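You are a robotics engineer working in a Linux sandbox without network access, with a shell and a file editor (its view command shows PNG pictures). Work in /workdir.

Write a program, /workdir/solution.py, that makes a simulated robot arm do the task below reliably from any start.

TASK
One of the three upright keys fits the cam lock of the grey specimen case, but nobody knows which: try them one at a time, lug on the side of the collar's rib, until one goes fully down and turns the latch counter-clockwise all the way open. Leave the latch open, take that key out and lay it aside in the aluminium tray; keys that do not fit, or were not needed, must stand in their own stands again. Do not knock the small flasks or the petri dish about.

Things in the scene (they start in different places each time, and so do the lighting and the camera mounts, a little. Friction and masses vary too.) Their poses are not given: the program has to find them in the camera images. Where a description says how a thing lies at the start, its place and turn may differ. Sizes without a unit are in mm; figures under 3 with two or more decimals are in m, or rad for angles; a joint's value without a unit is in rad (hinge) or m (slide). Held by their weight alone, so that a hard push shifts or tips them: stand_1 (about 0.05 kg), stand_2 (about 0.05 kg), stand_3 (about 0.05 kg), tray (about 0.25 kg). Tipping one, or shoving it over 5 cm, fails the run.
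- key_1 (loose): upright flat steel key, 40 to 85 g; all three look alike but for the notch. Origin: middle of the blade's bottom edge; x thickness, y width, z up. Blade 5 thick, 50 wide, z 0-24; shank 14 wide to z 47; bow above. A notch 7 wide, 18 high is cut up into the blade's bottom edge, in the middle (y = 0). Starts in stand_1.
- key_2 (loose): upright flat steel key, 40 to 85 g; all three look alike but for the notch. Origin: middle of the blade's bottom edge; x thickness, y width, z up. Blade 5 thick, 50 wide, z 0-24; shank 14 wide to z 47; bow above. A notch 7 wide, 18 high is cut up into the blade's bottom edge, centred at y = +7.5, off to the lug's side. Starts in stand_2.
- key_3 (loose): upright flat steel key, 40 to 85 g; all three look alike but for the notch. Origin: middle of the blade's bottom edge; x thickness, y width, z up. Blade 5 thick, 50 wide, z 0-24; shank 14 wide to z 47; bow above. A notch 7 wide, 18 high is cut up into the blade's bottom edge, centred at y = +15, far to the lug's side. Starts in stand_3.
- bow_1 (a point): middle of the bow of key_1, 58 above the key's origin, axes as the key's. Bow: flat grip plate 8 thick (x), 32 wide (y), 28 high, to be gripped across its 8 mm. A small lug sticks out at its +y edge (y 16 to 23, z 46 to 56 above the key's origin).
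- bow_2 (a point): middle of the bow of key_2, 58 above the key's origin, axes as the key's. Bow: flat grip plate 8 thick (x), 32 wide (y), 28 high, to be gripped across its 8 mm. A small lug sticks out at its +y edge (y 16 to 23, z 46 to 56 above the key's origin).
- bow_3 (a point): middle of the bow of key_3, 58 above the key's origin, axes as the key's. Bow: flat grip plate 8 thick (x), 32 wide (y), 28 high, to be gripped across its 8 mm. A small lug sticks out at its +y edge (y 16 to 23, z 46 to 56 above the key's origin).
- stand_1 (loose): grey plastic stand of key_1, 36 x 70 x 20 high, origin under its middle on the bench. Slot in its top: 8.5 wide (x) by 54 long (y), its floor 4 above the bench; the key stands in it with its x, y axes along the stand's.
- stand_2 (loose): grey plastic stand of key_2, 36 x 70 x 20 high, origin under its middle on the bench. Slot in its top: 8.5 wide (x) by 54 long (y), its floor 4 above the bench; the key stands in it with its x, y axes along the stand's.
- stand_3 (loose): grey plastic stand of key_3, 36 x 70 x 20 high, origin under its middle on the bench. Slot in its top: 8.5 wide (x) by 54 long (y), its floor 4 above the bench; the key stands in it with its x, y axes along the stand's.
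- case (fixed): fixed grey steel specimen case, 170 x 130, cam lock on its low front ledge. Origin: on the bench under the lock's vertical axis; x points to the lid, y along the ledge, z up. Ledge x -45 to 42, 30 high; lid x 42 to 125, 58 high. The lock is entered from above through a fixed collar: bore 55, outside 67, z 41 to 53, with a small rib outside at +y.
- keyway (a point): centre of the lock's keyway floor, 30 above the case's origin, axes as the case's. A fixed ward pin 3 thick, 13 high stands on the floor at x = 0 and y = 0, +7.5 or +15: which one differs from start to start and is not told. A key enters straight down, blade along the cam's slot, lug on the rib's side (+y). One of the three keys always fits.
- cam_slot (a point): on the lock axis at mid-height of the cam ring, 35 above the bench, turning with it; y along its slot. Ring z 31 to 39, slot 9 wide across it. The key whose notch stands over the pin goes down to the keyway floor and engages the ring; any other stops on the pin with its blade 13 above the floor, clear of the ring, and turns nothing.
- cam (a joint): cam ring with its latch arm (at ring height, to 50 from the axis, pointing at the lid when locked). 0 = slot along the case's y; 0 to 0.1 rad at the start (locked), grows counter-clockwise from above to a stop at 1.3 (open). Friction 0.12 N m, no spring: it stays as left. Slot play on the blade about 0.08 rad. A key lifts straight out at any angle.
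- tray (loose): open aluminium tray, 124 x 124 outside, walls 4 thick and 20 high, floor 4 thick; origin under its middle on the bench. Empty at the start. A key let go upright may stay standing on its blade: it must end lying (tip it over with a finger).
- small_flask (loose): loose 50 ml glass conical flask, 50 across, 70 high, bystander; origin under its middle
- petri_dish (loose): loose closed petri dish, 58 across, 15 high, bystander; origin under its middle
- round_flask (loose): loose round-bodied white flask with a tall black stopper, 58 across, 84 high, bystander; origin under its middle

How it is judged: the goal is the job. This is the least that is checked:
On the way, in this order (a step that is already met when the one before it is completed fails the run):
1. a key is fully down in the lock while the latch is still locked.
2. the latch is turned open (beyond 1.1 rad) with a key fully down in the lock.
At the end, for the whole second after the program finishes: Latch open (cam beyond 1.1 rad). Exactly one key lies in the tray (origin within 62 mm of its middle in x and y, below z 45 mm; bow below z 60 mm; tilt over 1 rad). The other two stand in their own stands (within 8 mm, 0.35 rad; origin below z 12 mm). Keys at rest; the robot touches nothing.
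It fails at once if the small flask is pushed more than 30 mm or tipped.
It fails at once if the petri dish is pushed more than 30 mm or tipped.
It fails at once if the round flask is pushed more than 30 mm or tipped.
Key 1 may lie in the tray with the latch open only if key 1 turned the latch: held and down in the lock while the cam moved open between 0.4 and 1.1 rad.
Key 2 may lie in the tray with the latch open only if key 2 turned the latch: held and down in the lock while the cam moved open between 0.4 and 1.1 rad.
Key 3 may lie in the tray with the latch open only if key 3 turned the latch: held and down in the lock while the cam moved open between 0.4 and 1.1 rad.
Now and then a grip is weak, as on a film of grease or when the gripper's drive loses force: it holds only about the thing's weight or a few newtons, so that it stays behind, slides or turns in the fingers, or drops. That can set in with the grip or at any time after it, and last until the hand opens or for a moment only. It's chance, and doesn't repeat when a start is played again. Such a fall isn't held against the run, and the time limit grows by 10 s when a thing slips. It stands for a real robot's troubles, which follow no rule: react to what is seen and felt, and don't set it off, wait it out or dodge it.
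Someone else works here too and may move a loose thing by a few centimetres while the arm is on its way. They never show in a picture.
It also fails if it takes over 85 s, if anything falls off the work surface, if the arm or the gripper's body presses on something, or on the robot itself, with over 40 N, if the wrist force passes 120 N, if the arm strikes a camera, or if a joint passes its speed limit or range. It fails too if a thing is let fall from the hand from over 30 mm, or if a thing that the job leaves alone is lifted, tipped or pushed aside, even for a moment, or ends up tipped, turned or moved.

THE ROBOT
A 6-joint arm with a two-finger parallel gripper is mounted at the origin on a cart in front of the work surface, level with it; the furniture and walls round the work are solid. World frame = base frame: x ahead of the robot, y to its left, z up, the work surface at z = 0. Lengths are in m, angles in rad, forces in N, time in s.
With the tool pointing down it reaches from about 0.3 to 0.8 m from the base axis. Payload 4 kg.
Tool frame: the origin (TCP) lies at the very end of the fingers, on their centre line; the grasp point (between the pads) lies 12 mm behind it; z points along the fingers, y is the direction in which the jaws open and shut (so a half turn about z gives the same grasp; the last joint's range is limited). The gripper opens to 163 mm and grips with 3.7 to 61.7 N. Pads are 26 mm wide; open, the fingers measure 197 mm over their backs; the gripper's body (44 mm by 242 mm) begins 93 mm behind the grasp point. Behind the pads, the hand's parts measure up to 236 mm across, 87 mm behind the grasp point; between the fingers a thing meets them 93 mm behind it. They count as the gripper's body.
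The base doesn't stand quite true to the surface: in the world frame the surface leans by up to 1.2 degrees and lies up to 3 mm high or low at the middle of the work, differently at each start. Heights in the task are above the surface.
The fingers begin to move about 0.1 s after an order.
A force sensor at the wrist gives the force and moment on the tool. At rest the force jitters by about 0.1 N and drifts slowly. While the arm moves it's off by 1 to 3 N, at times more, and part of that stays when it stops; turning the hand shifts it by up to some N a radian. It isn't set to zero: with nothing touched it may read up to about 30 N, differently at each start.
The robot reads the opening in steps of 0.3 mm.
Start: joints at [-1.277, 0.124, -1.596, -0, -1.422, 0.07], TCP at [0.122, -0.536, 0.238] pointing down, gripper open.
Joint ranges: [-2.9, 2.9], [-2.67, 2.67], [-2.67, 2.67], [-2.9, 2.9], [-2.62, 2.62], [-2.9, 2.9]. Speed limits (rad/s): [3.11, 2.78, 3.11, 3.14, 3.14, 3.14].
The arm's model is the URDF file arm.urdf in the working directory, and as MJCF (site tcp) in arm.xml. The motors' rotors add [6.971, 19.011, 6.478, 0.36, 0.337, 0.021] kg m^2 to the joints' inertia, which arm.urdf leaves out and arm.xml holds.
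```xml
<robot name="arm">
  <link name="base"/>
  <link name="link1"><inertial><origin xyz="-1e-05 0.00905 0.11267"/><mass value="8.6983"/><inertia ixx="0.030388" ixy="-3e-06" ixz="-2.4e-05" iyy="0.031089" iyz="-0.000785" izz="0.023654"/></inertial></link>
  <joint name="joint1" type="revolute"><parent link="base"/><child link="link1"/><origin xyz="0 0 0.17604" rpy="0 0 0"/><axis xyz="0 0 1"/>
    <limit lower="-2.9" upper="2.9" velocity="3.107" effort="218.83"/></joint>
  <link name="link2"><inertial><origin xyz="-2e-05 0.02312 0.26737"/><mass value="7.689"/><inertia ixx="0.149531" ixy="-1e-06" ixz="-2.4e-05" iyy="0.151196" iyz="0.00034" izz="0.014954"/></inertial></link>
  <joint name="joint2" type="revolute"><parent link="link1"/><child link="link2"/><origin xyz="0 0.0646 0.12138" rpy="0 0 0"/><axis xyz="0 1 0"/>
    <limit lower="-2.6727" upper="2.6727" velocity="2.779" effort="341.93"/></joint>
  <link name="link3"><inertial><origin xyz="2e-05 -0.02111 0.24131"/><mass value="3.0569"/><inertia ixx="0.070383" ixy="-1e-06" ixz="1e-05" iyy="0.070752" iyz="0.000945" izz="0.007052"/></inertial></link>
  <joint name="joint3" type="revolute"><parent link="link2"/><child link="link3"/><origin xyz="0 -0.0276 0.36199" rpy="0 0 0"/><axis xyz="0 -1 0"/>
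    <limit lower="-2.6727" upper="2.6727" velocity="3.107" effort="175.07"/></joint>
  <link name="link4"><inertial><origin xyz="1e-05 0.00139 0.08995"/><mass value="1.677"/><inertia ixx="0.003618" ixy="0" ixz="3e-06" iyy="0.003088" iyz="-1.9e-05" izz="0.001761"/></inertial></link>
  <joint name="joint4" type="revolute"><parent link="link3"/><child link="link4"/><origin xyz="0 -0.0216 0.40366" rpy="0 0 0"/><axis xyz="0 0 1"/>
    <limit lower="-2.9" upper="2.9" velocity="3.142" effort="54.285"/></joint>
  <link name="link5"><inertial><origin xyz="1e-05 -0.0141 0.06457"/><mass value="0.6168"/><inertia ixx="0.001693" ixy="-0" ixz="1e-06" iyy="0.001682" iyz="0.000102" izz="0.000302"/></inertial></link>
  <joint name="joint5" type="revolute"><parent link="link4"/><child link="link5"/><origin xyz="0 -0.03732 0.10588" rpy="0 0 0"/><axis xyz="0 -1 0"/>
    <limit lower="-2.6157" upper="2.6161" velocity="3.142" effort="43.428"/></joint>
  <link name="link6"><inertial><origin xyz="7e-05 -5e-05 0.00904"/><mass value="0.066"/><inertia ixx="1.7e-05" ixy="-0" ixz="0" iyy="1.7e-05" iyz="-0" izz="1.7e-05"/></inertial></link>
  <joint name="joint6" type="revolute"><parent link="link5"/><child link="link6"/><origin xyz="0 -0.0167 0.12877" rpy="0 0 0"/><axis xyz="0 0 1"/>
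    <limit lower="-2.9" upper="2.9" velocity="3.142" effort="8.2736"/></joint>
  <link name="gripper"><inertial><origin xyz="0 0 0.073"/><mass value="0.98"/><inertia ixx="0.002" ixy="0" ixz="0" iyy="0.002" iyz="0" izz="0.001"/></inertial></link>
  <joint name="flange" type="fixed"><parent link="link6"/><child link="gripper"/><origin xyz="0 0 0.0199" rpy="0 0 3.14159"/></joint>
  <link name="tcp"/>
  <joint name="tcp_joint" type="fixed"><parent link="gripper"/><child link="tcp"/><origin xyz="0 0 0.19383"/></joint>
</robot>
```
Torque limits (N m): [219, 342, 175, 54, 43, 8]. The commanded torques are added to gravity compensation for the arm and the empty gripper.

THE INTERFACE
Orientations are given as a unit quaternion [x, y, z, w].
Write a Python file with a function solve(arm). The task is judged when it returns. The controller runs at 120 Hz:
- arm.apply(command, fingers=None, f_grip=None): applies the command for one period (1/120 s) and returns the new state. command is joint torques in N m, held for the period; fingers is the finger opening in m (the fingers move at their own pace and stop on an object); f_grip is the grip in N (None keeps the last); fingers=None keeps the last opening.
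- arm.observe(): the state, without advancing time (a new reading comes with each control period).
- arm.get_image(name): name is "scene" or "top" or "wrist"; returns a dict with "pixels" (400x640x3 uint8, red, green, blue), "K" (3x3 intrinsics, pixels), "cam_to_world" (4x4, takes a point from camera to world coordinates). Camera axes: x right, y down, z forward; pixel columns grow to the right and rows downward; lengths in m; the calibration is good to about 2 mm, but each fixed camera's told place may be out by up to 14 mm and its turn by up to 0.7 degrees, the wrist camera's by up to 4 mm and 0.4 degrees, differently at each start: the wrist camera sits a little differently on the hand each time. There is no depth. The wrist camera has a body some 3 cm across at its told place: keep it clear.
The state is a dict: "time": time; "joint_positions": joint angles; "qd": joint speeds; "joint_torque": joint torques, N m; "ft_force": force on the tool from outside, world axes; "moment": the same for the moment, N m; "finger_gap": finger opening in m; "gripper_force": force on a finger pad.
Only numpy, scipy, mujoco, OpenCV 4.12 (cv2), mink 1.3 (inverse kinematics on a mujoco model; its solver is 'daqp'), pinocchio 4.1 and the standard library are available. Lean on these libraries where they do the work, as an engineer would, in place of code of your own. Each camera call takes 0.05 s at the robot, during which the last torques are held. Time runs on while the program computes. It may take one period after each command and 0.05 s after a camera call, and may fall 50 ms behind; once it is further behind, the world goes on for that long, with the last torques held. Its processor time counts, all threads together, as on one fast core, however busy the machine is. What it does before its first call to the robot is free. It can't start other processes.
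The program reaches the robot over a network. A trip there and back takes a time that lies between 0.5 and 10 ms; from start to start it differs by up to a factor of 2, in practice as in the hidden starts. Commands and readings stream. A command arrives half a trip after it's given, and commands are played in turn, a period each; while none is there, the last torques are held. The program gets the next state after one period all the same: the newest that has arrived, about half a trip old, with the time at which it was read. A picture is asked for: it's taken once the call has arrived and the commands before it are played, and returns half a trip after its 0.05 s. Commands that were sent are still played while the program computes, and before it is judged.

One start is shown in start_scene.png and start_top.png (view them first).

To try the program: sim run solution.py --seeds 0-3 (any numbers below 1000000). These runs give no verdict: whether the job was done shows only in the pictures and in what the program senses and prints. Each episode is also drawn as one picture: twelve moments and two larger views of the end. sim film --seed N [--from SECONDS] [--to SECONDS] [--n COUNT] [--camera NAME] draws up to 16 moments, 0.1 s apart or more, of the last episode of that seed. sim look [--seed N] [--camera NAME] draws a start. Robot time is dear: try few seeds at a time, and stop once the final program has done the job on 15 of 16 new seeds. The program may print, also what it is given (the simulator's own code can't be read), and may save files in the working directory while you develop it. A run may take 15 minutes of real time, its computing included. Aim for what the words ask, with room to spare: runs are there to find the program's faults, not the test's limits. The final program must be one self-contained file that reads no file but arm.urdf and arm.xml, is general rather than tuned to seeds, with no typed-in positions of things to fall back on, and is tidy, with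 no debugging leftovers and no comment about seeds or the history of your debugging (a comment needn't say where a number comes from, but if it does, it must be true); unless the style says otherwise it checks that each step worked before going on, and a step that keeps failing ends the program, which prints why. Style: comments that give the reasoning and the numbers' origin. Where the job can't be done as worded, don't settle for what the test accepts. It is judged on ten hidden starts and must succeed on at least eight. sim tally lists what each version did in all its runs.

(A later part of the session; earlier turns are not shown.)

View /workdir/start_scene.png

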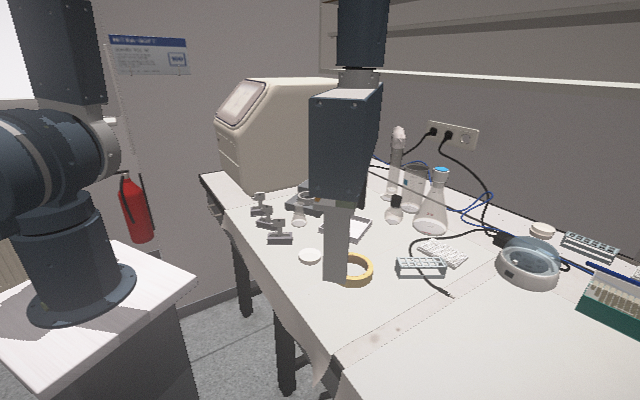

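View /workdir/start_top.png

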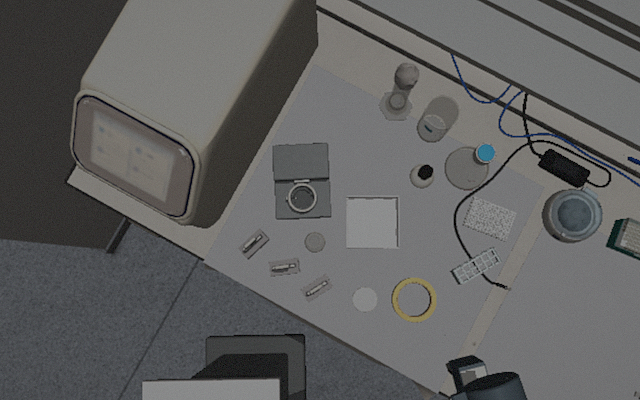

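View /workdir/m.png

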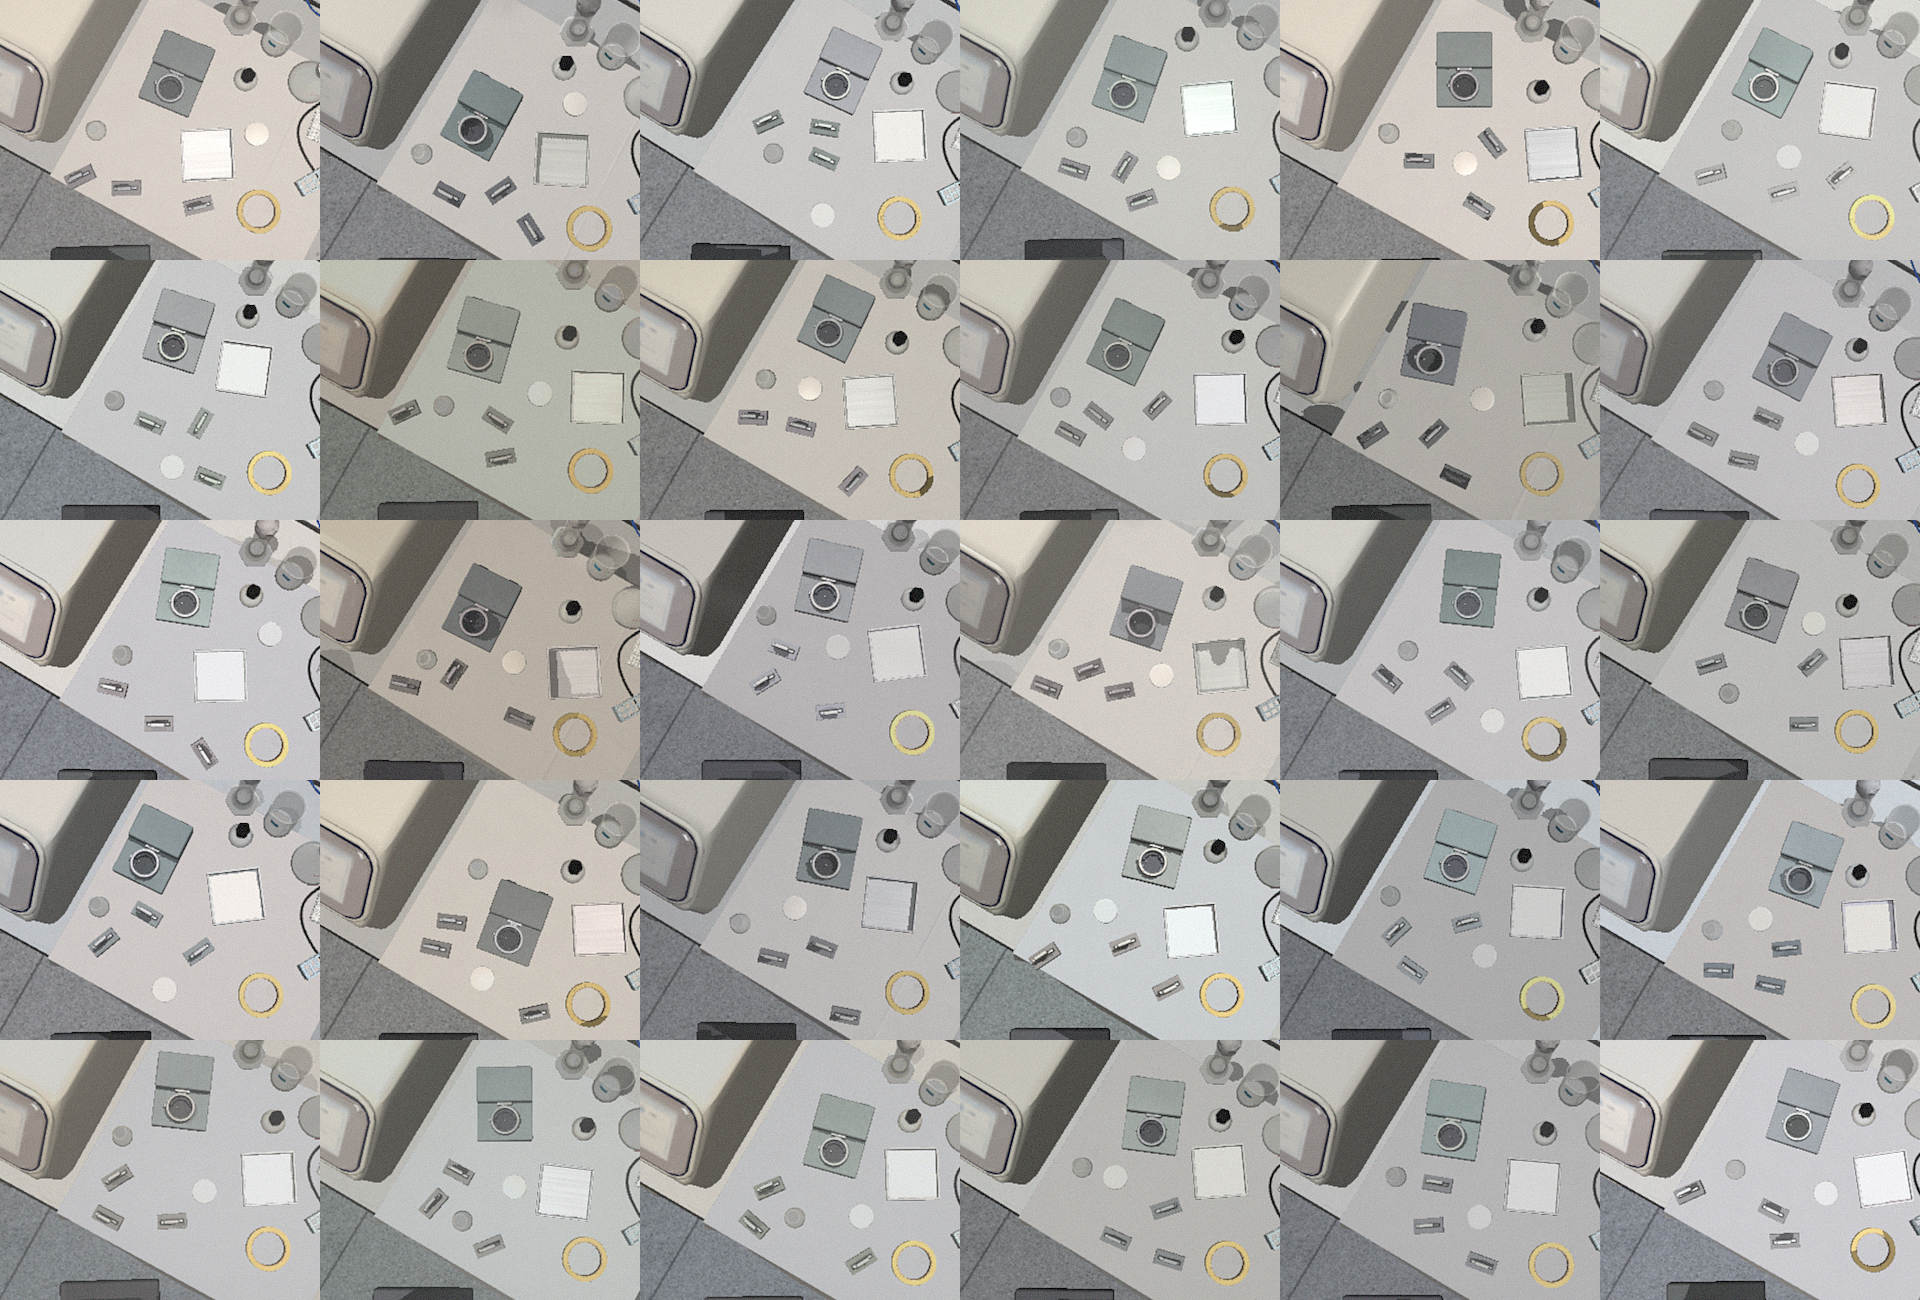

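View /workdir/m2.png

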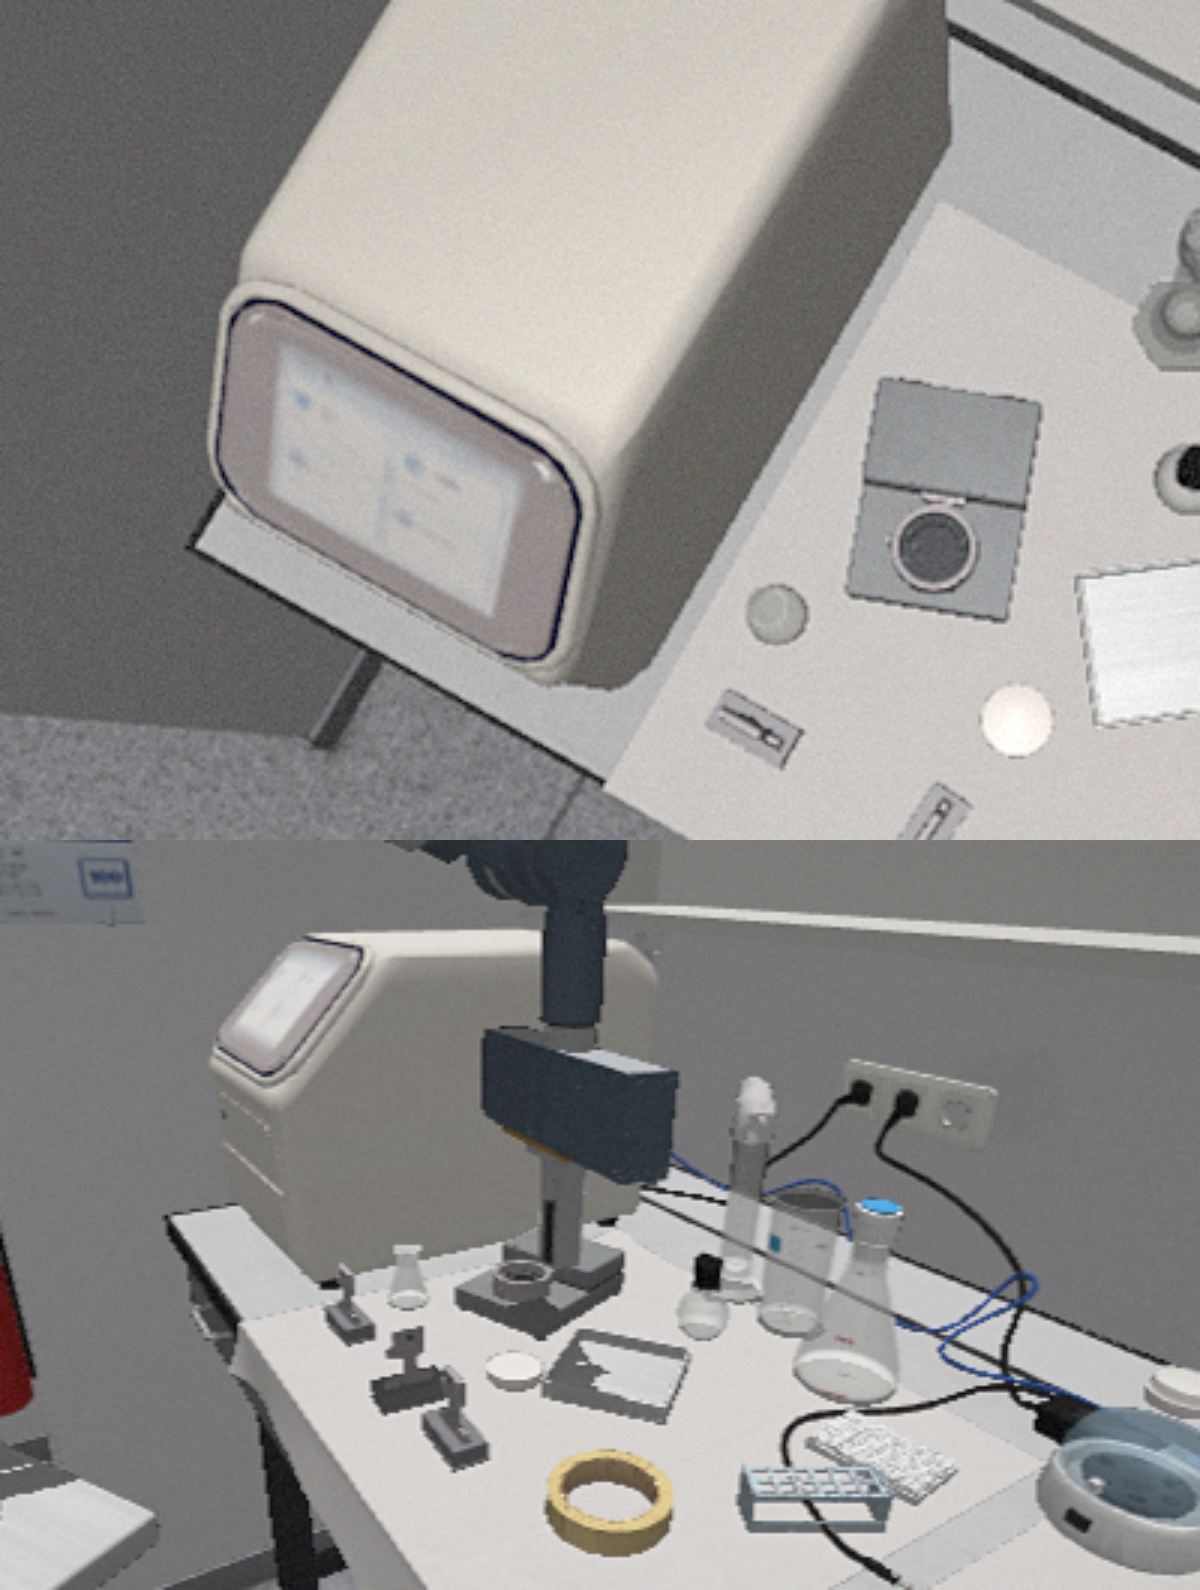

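```bash
cd /workdir; cat > snap.py <<'E'
import pickle,glob
def solve(arm):
    ims=[arm.get_image(n) for n in('top','scene','wrist')]
    pickle.dump(ims,open(f"d/s{len(glob.glob('d/s*.pkl'))}.pkl",'wb'))
E
for s in 17 10 20 6; do sim run snap.py --seeds $s >/dev/null; done; python -c "
import pickle,cv2,numpy as np
out=[]
for k in range(4):
    im=pickle.load(open(f'd/s{k}.pkl','rb'))[0]
    K=im['K'];T=np.linalg.inv(im['cam_to_world']);print(im['cam_to_world'][:3,3],K[0,0])
    # rectify: col = (0.2-y)*1000*1.2, row=(0.85-x)*1000*1.2
    A=np.array([[0,-1/1200,.85],[-1/1200,0,.2],[0,0,0.015],[0,0,1]])
    H=K@T[:3]@A
    w=cv2.warpPerspective(im['pixels'][...,::-1],H,(900,750),flags=cv2.WARP_INVERSE_MAP|cv2.INTER_CUBIC)
    w=cv2.convertScaleAbs(w,alpha=1.5)
    w[::120,::2]=(0,0,255);w[::2,::120]=(0,0,255)
    out.append(w)
cv2.imwrite('m.png',np.vstack([np.hstack(out[:2]),np.hstack(out[2:])]))
"
```

View /workdir/m.png

```text
[ 0.40533787 -0.29448051  1.36548473] 584.5972862561265
[ 0.42759564 -0.30317842  1.4028019 ] 584.5972862561265
[ 0.408922   -0.26028823  1.39967968] 584.5972862561265
[ 0.41955465 -0.30565789  1.40398055] 584.5972862561265
```

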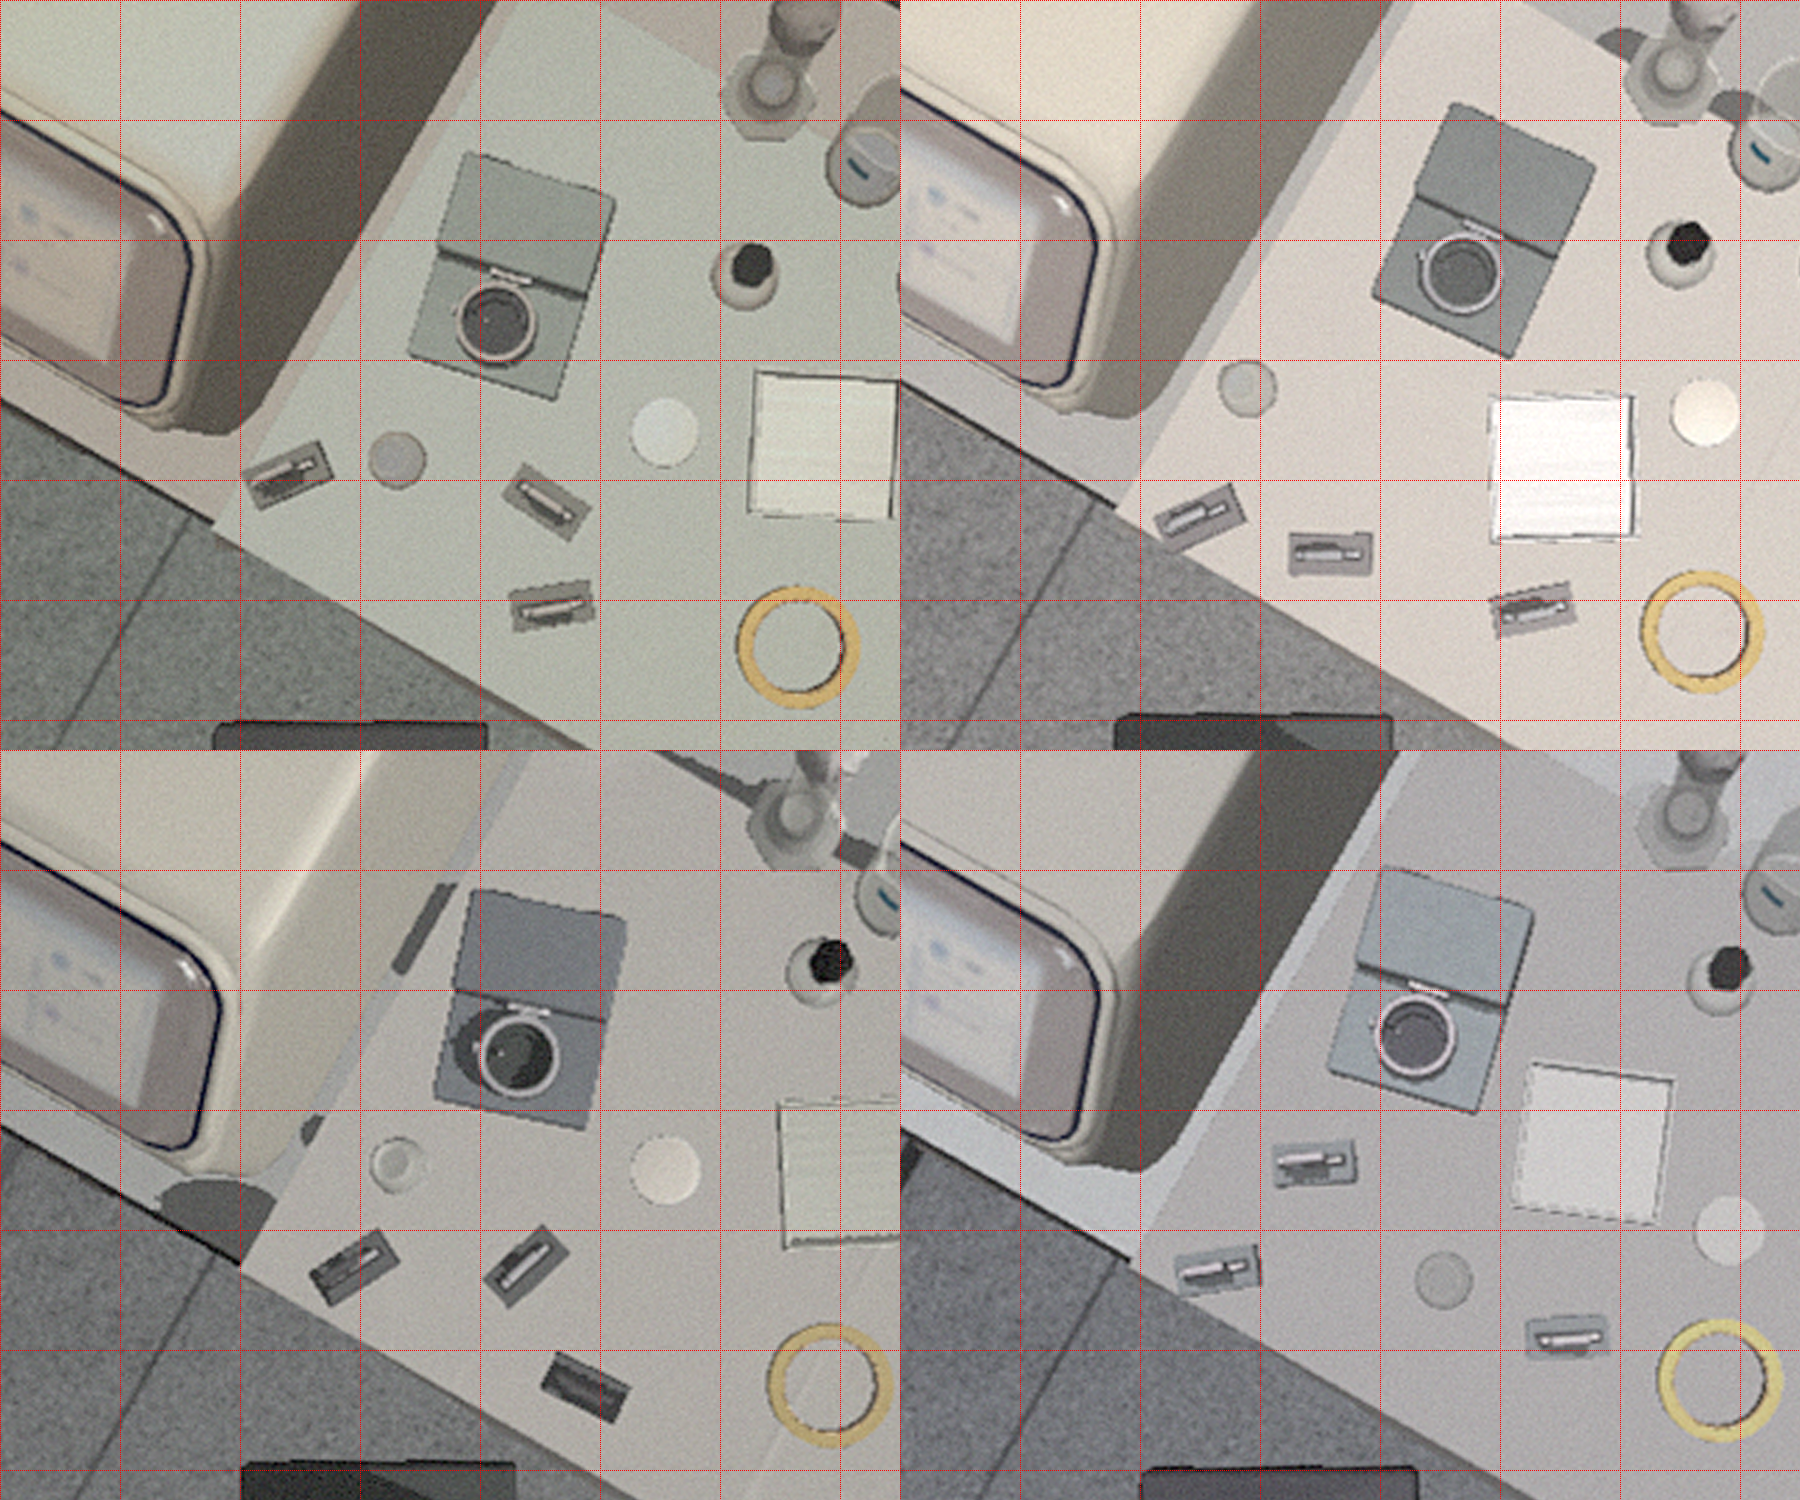

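```bash
cd /workdir; cat > ctl.py <<'E'
import numpy as np, mujoco, pickle,time,os,glob
from scipy.spatial.transform import Rotation as Rot
np.set_printoptions(precision=4,suppress=True)
DT=1/120
FC=np.array([8.0,9.6,6.8,1.3,1.28,.26]); FV=np.array([8.5,10,5.2,.6,.6,.22]); V0=np.array([.006,.005,.006,.02,.02,.04])
def down(y): return Rot.from_euler('z',y).as_matrix()@np.diag([1.,-1,-1])
class R:
    def __init__(s,arm):
        s.arm=arm; s.m=mujoco.MjModel.from_xml_path('arm.xml'); s.d=mujoco.MjData(s.m)
        s.st=arm.observe(); s.kin(); s.x=np.r_[s.p,np.arctan2(s.R[1,0],s.R[0,0])]; s.I=np.zeros(6); s.log=[]; s.f=None; s.fg=None
    def kin(s):
        d=s.d; d.qpos[:]=s.st['joint_positions']; d.qvel[:]=s.st['qd']; s.m.opt.gravity[:]=0; mujoco.mj_forward(s.m,d)
        s.p=d.site_xpos[0].copy(); s.R=d.site_xmat[0].reshape(3,3).copy()
        s.J=np.zeros((6,6)); mujoco.mj_jacSite(s.m,d,s.J[:3],s.J[3:],0)
        s.M=np.zeros((6,6))
        for i in range(6): mujoco.mj_mulM(s.m,d,s.M[i],np.eye(6)[i])
    def step(s,v=np.zeros(4),a=np.zeros(4)):
        e=np.r_[s.x[:3]-s.p,Rot.from_matrix(down(s.x[3])@s.R.T).as_rotvec()]
        V=np.r_[v[:3],0,0,v[3]];A=np.r_[a[:3],0,0,a[3]]
        Ji=np.linalg.inv(s.J); eq=Ji@e; qd=Ji@V
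        w=22
        s.I=np.clip(s.I+s.M@eq*w*w*4*DT,-.6*FC,.6*FC)
        tau=s.M@(Ji@A+w*w*eq+1.6*w*(qd-s.d.qvel))+s.d.qfrc_bias+s.I+FV*qd+.85*FC*np.clip((qd+10*eq)/V0,-1,1)
        s.st=s.arm.apply(tau,fingers=s.f,f_grip=s.fg); 
        s.log.append(np.r_[s.st['time'],e,tau,s.st['joint_positions'],s.st['qd'],s.st['ft_force'],s.st['moment'],s.st['joint_torque'],qd,s.st['finger_gap'],s.st['gripper_force']]); s.kin()
    def move(s,x,T):
        x0=s.x.copy();dx=np.array(x)-x0;n=int(T/DT);T=n*DT
        for i in range(1,n+1):
            u=i/n; s.x=x0+dx*(10*u**3-15*u**4+6*u**5)
            s.step(dx*30*u*u*(1-u)**2/T,dx*60*u*(1-u)*(1-2*u)/T/T)
    def hold(s,T):
        for i in range(int(T/DT)): s.step()
    def feel(s,d,L,v=.025,F=8):
        f0=s.st['ft_force'].copy(); d=np.r_[d,0]
        for i in range(int(L/v/DT)):
            vv=v*min(1,i/15); s.x=s.x+d*vv*DT; s.step(d*vv)
            if np.linalg.norm(s.st['ft_force']-f0)>F: print('contact',s.p,s.x[3],s.st['ft_force']-f0,s.st['moment']); return True
        print('none',s.p)
    def pic(s,n='wrist'):
        im=s.arm.get_image(n); T=np.eye(4);T[:3,:3]=s.R;T[:3,3]=s.p; im['T']=T; im['gap']=s.st['finger_gap']; s.st=s.arm.observe(); s.kin(); return im
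E
cat ctl.py > probe.py; cat >> probe.py <<'E'
def solve(arm):
    r=R(arm); ims=[r.pic('top'),r.pic('scene')]
    r.f=0.035
    for x,T in [((.34,-.26,.22,-.6),1.6),((.52,-.28,.13,-1.8),1.5),((.50,-.24,.13,-.2),1.4),((.48,-.27,.13,1.3),1.4)]:
        r.move(x,T); r.hold(.2); ims.append(r.pic())
    n=np.array([.497,.868,0]);t=np.array([.868,-.497,0]); w=np.array([.515,-.021,0]); yaw=-.52
    for a,z in((.1,.11),(-.0,.11),(-.07,.11)):
        p=w+a*t-.15*n+[0,0,z]
        r.move(np.r_[p,yaw],1.5); r.hold(.2); ims.append(r.pic()); r.feel(n,.07); print((r.p-w)@n+.121); r.move(np.r_[p,yaw],.6)
    p=w-.15*n-.14*t+[0,0,.11]; r.move(np.r_[p,yaw],1); p2=p+.09*n;r.feel(n,.09); r.feel(t,.1);print((r.p-w)@t+.022); r.move(np.r_[p2,yaw],.8); ims.append(r.pic())
    n=len(glob.glob('d/p*.pkl')); pickle.dump((ims,np.array(r.log)),open(f'd/p{n}.pkl','wb'))
E
sim run probe.py --seeds 17; python -c "
import pickle,cv2,numpy as np
ims,L=pickle.load(open('d/p1.pkl','rb'))
im=[i['pixels'][...,::-1] for i in ims[1:]]
cv2.imwrite('m.png',np.vstack([np.hstack(im[i:i+3]) for i in (0,3,6)]))
np.set_printoptions(precision=2,suppress=True,linewidth=200)
for l in L[:1300:20]: print(np.r_[l[0],l[1:7]*1e3],l[7:13],l[25:28])
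"
```

View /workdir/m.png

```text
seed 17: ran (29.31 s)
  peaks (forces smoothed over 0.04 s; joint_speed as a share of its limit): {'wrist_N': 14.24, 'joint_speed': 0.78}
  printed:
    contact [ 0.5374 -0.1841  0.11  ] -0.52 [ -8.5261 -13.5278   3.303 ] [ 0.4419 -0.0776  0.1089]
    -0.009390740250526525
    contact [ 0.4501 -0.1338  0.11  ] -0.52 [-16.3319 -20.0043   5.195 ] [0.0242 0.3018 0.3269]
    -0.009136810878484142
    none [ 0.4136 -0.0571  0.11  ]
    0.039237645461041526
    none [ 0.3629 -0.0052  0.11  ]
    none [ 0.4481 -0.0543  0.11  ]
    -0.01950850545751754
seed 17 drawn, picture: /workdir/pics/film_7_17.png
1 run
[ 0.11 -0.    0.   -0.   -1.54 -0.42 -0.01] [  1.55 -24.91 -11.91  -0.01   1.21   0.  ] [ 7.67  0.85 -2.54]
[ 0.28  0.21 -0.18 -0.05 -0.51 -0.12  2.61] [ 17.41 -30.93 -15.14   0.13   1.23  -0.29] [ 7.89 -0.06 -2.86]
[ 0.44  0.11 -0.09  0.02  0.01  0.05  1.97] [ 21.9  -36.15 -16.91   0.16   1.21  -0.29] [ 9.78 -2.01 -1.54]
[ 0.61  0.22 -0.12  0.08  0.04  0.06  0.29] [ 23.82 -26.58 -12.96   0.12   1.18  -0.28] [ 6.86 -0.1  -2.2 ]
[ 0.78  0.37 -0.2   0.08 -0.09  0.01 -0.16] [22.58 -8.71 -6.4   0.03  1.12 -0.26] [10.01 -1.15 -3.99]
[ 0.94  0.48 -0.49 -0.11 -0.75 -0.5   0.96] [16.56  7.35 -2.05 -0.07  1.35 -0.03] [ 9.84 -0.55 -2.01]
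[ 1.11  0.09 -0.28 -0.34  0.07  0.16 -5.06] [ 6.91 11.09 -1.29 -0.18  1.34  0.29] [7.04 2.17 1.27]
[ 1.27 -0.32 -0.01 -0.38  0.52  0.76 -3.38] [-0.88  1.96 -3.53 -0.24  1.27  0.27] [ 7.97 -1.3  -2.43]
[ 1.44 -0.29  0.03 -0.26  0.11  0.28 -1.19] [-3.27 -2.97 -5.96 -0.25  1.24  0.24] [ 6.38  1.72 -2.9 ]
[ 1.61  0.01 -0.05 -0.31 -0.16 -0.14 -2.93] [ 1.56  9.02 -6.8  -0.13  1.24  0.26] [ 7.58  0.96 -2.25]
[ 1.77  0.08 -0.04 -0.29 -0.2  -0.23 -2.97] [ 2.37  8.34 -7.31 -0.02  1.27  0.27] [ 7.15  0.66 -2.3 ]
[ 1.99  0.13 -0.06 -0.22 -0.26 -0.32 -2.18] [ 7.6  19.95 -1.05 -0.    1.56  0.32] [ 6.69  0.48 -2.01]
[ 2.16 -0.47  0.21  0.51  0.72  1.24  4.32] [11.44 34.23 11.3  -0.04  1.5   0.41] [ 7.12  1.08 -1.21]
[ 2.33 -0.37  0.1   0.3   0.49  0.91  4.23] [11.77 38.81 12.61 -0.09  1.66  0.53] [ 7.47  1.33 -3.39]
[ 2.49 -0.16 -0.03  0.22  0.14  0.34  3.73] [10.41 32.93 13.07 -0.07  1.53  0.6 ] [ 7.06 -0.11 -1.44]
[ 2.66 -0.06 -0.06  0.18  0.02  0.13  2.91] [ 8.88 19.44 11.59 -0.09  1.33  0.6 ] [ 4.4   1.49 -1.33]
[ 2.83 -0.01 -0.02  0.09 -0.02  0.05  1.54] [ 7.64  3.61  8.   -0.11  1.18  0.54] [ 8.07 -0.52 -1.96]
[ 2.99  0.01  0.04 -0.06 -0.04  0.04 -0.2 ] [ 6.78 -9.51  3.7  -0.14  1.1   0.42] [10.07  0.76 -2.15]
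[ 3.16  0.02  0.06 -0.15 -0.05  0.01 -1.85] [  6.65 -14.49   0.96  -0.15   1.11   0.31] [ 7.4   2.05 -3.33]
[ 3.33  0.11 -0.   -0.15 -0.17 -0.27 -2.89] [ 7.   -6.68  2.25 -0.13  1.06  0.24] [ 8.54  1.13 -2.8 ]
[ 3.49  0.29 -0.05 -0.1  -0.37 -0.7  -2.92] [ 3.97  5.31  0.46 -0.11  0.98  0.22] [ 7.91  1.24 -2.32]
[ 3.71  0.29 -0.04 -0.1  -0.36 -0.69 -2.92] [ 4.44  5.72 -0.05 -0.09  1.11  0.23] [ 8.15  1.05 -2.39]
[ 3.88  0.01 -0.07 -0.01 -0.3  -0.56  5.02] [  8.98 -16.56  -9.45  -0.14   1.24  -0.44] [ 8.12  0.45 -2.09]
[ 4.04 -0.16 -0.06  0.02 -0.03  0.07  2.02] [  9.65 -15.95  -9.4   -0.11   1.28  -0.6 ] [ 8.52  0.67 -4.21]
[ 4.21 -0.21  0.06  0.01  0.19  0.53 -2.2 ] [  9.34 -14.89  -8.81  -0.04   1.28  -0.69] [ 7.89  2.48 -3.34]
[ 4.38 -0.2   0.08  0.01  0.21  0.6  -3.28] [  9.11 -11.69  -7.71  -0.03   1.27  -0.69] [ 8.82  2.05 -1.05]
[ 4.54 -0.11  0.03 -0.    0.09  0.32 -1.96] [ 7.85 -8.36 -6.24 -0.11  1.28 -0.59] [ 7.58 -0.21 -2.38]
[ 4.71  0.05 -0.06  0.   -0.12 -0.17  0.46] [ 7.08 -5.51 -5.29 -0.19  1.3  -0.43] [ 9.48  1.58 -2.99]
[ 4.88  0.2  -0.12 -0.   -0.31 -0.64  2.82] [ 7.11 -5.19 -5.03 -0.21  1.29 -0.28] [ 8.26  1.09 -2.69]
[ 5.04  0.31 -0.09 -0.01 -0.4  -0.89  4.12] [ 4.74 -5.75 -4.77 -0.17  1.28 -0.23] [ 7.3   0.54 -2.63]
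[ 5.21  0.3  -0.06 -0.01 -0.4  -0.9   3.82] [ 3.37 -4.93 -2.68 -0.18  1.37 -0.26] [ 7.08  0.64 -2.52]
[ 5.42 -0.03  0.02 -0.01 -0.05  0.01  2.21] [-3.17 -7.82 -4.44 -0.21  0.74 -0.33] [ 7.22  0.85 -2.1 ]
[ 5.59 -0.1  -0.38  0.01 -0.1  -0.13 -1.99] [-10.33 -10.3   -6.72  -0.27   0.88  -0.5 ] [ 6.78  0.67 -1.63]
[ 5.76  0.1  -0.23  0.02 -0.19 -0.36 -3.65] [ -9.98 -11.14  -6.98  -0.31   1.13  -0.65] [ 6.94  1.35 -3.6 ]
[ 5.92  0.21 -0.18  0.01 -0.32 -0.65 -4.17] [ -9.36 -10.38  -6.96  -0.37   1.42  -0.7 ] [ 7.4  -0.94 -1.76]
[ 6.09  0.18 -0.13 -0.   -0.28 -0.53 -3.21] [-8.57 -9.58 -6.88 -0.34  1.36 -0.66] [ 7.04  0.53 -1.78]
[ 6.26  0.15 -0.09 -0.01 -0.25 -0.44 -1.09] [-7.52 -9.92 -6.76 -0.31  1.26 -0.53] [ 8.91 -1.29 -1.97]
[ 6.42  0.22 -0.11 -0.   -0.34 -0.62  1.42] [-6.85 -9.54 -6.57 -0.3   1.36 -0.36] [ 8.36 -1.28 -2.83]
[ 6.59  0.14 -0.08 -0.03 -0.34 -0.62  3.45] [-7.06 -9.64 -6.59 -0.28  1.36 -0.24] [ 8.08 -0.16 -2.65]
[ 6.76  0.09 -0.12 -0.04 -0.34 -0.61  3.91] [ -3.06 -10.2   -6.71  -0.29   1.35  -0.26] [ 7.57 -0.37 -2.5 ]
[ 6.92  0.09 -0.12 -0.04 -0.34 -0.61  3.42] [ -3.17 -10.37  -7.46  -0.31   1.37  -0.26] [ 7.62 -0.39 -2.68]
[ 7.14  0.17  0.24 -0.15 -0.07 -0.05 -3.23] [11.44  9.86 -4.92 -0.17  1.3   0.41] [ 6.65 -0.13 -3.02]
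[ 7.31 -0.14  0.3  -0.29  0.43  1.04 -2.39] [11.8  13.72  0.3  -0.27  1.32  0.6 ] [ 7.74  0.7  -2.42]
[ 7.47 -0.05  0.05  0.31  0.31  0.84  2.12] [11.66 12.69  8.14 -0.37  1.32  0.73] [ 7.33  1.27 -3.98]
[ 7.64 -0.23  0.07  0.29  0.41  1.12  3.94] [10.62 12.32  7.52 -0.47  1.28  0.78] [ 7.36  1.63 -1.76]
[ 7.81 -0.14  0.03  0.11  0.18  0.61  3.16] [ 9.03 11.43  7.3  -0.41  1.3   0.72] [ 7.77 -0.86 -4.35]
[ 7.97 -0.05  0.03  0.03  0.02  0.22  0.85] [ 7.    8.91  6.78 -0.36  1.26  0.58] [ 6.55  2.29 -3.36]
[ 8.14 -0.02  0.03  0.01 -0.02  0.08 -1.76] [ 5.73  7.44  6.53 -0.36  1.19  0.4 ] [ 8.46 -0.26 -2.42]
[ 8.31  0.25 -0.05 -0.   -0.27 -0.73 -3.82] [ 5.85  6.88  6.55 -0.32  1.24  0.25] [ 7.5   0.8  -2.42]
[ 8.47  0.45 -0.09  0.02 -0.39 -1.17 -4.43] [ 3.41  4.33  3.11 -0.3   1.25  0.24] [ 6.88  0.84 -2.54]
[ 8.64  0.45 -0.09  0.02 -0.4  -1.16 -3.5 ] [ 3.15  3.83  3.32 -0.31  1.41  0.26] [ 7.1   0.59 -2.48]
[ 8.87  0.24  0.27 -0.01 -0.09 -0.18 -1.34] [11.9  12.32  7.61 -0.26  0.64  0.27] [ 7.05  0.95 -2.44]
[ 9.03 -0.22 -0.14 -0.04  0.03  0.25  0.14] [ 7.94  9.87  6.68 -0.34  0.36  0.27] [ 7.49 -0.32 -2.78]
[ 9.2  -0.26 -0.08 -0.01  0.1   0.53  0.18] [ 8.62 10.22  6.91 -0.34  0.05  0.26] [ 7.09  1.1  -3.11]
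[ 9.37 -0.31  0.03  0.01  0.19  0.84  0.28] [ 8.59 10.6   7.09 -0.33 -0.32  0.26] [ 7.05  0.66 -2.48]
[ 9.53 -0.42  0.09  0.01  0.29  1.22  0.28] [ 8.43 10.51  6.8  -0.34 -0.76  0.27] [ 6.96 -0.03 -2.57]
[ 9.7  -0.62 -0.02 -0.02  0.47  1.19  1.45] [-12.93 -13.81  -8.73  -0.27  -0.6   -0.25] [ 7.13  0.78 -2.73]
[ 9.87 -0.34 -0.02 -0.05  0.31  0.58  4.13] [-10.09 -10.77  -7.02  -0.2    0.02  -0.28] [ 7.11  0.51 -2.25]
[10.03  0.04 -0.02 -0.02  0.07 -0.27  1.67] [-4.39 -8.22 -5.84 -0.11  0.46 -0.26] [ 5.97  0.91 -2.06]
[10.2   0.07 -0.05 -0.03  0.02 -0.43  1.41] [-3.23 -3.87 -3.06 -0.15  0.42 -0.14] [ 7.23  0.97 -2.33]
[10.37  0.39  0.13 -0.02 -0.15 -0.99  1.41] [  9.64 -20.72 -11.41  -0.06   1.49  -0.06] [ 7.09 -0.25 -1.78]
[10.53  0.11  0.26  0.01  0.15 -0.02 -1.11] [  9.4  -25.1  -13.06  -0.04   1.26   0.21] [ 7.43  0.26 -2.8 ]
[10.7   0.05  0.14  0.03  0.17  0.04 -5.75] [  9.33 -22.54 -11.86  -0.04   1.26   0.28] [ 7.6  -0.29 -2.82]
[10.87  0.03  0.08  0.03  0.16 -0.   -2.8 ] [  9.04 -16.53  -9.52  -0.01   1.28   0.27] [ 6.67  0.01 -2.96]
[11.03  0.01  0.06  0.01  0.15  0.01 -0.85] [ 8.46 -9.27 -6.72 -0.01  1.28  0.27] [ 8.15  1.53 -1.8 ]
```

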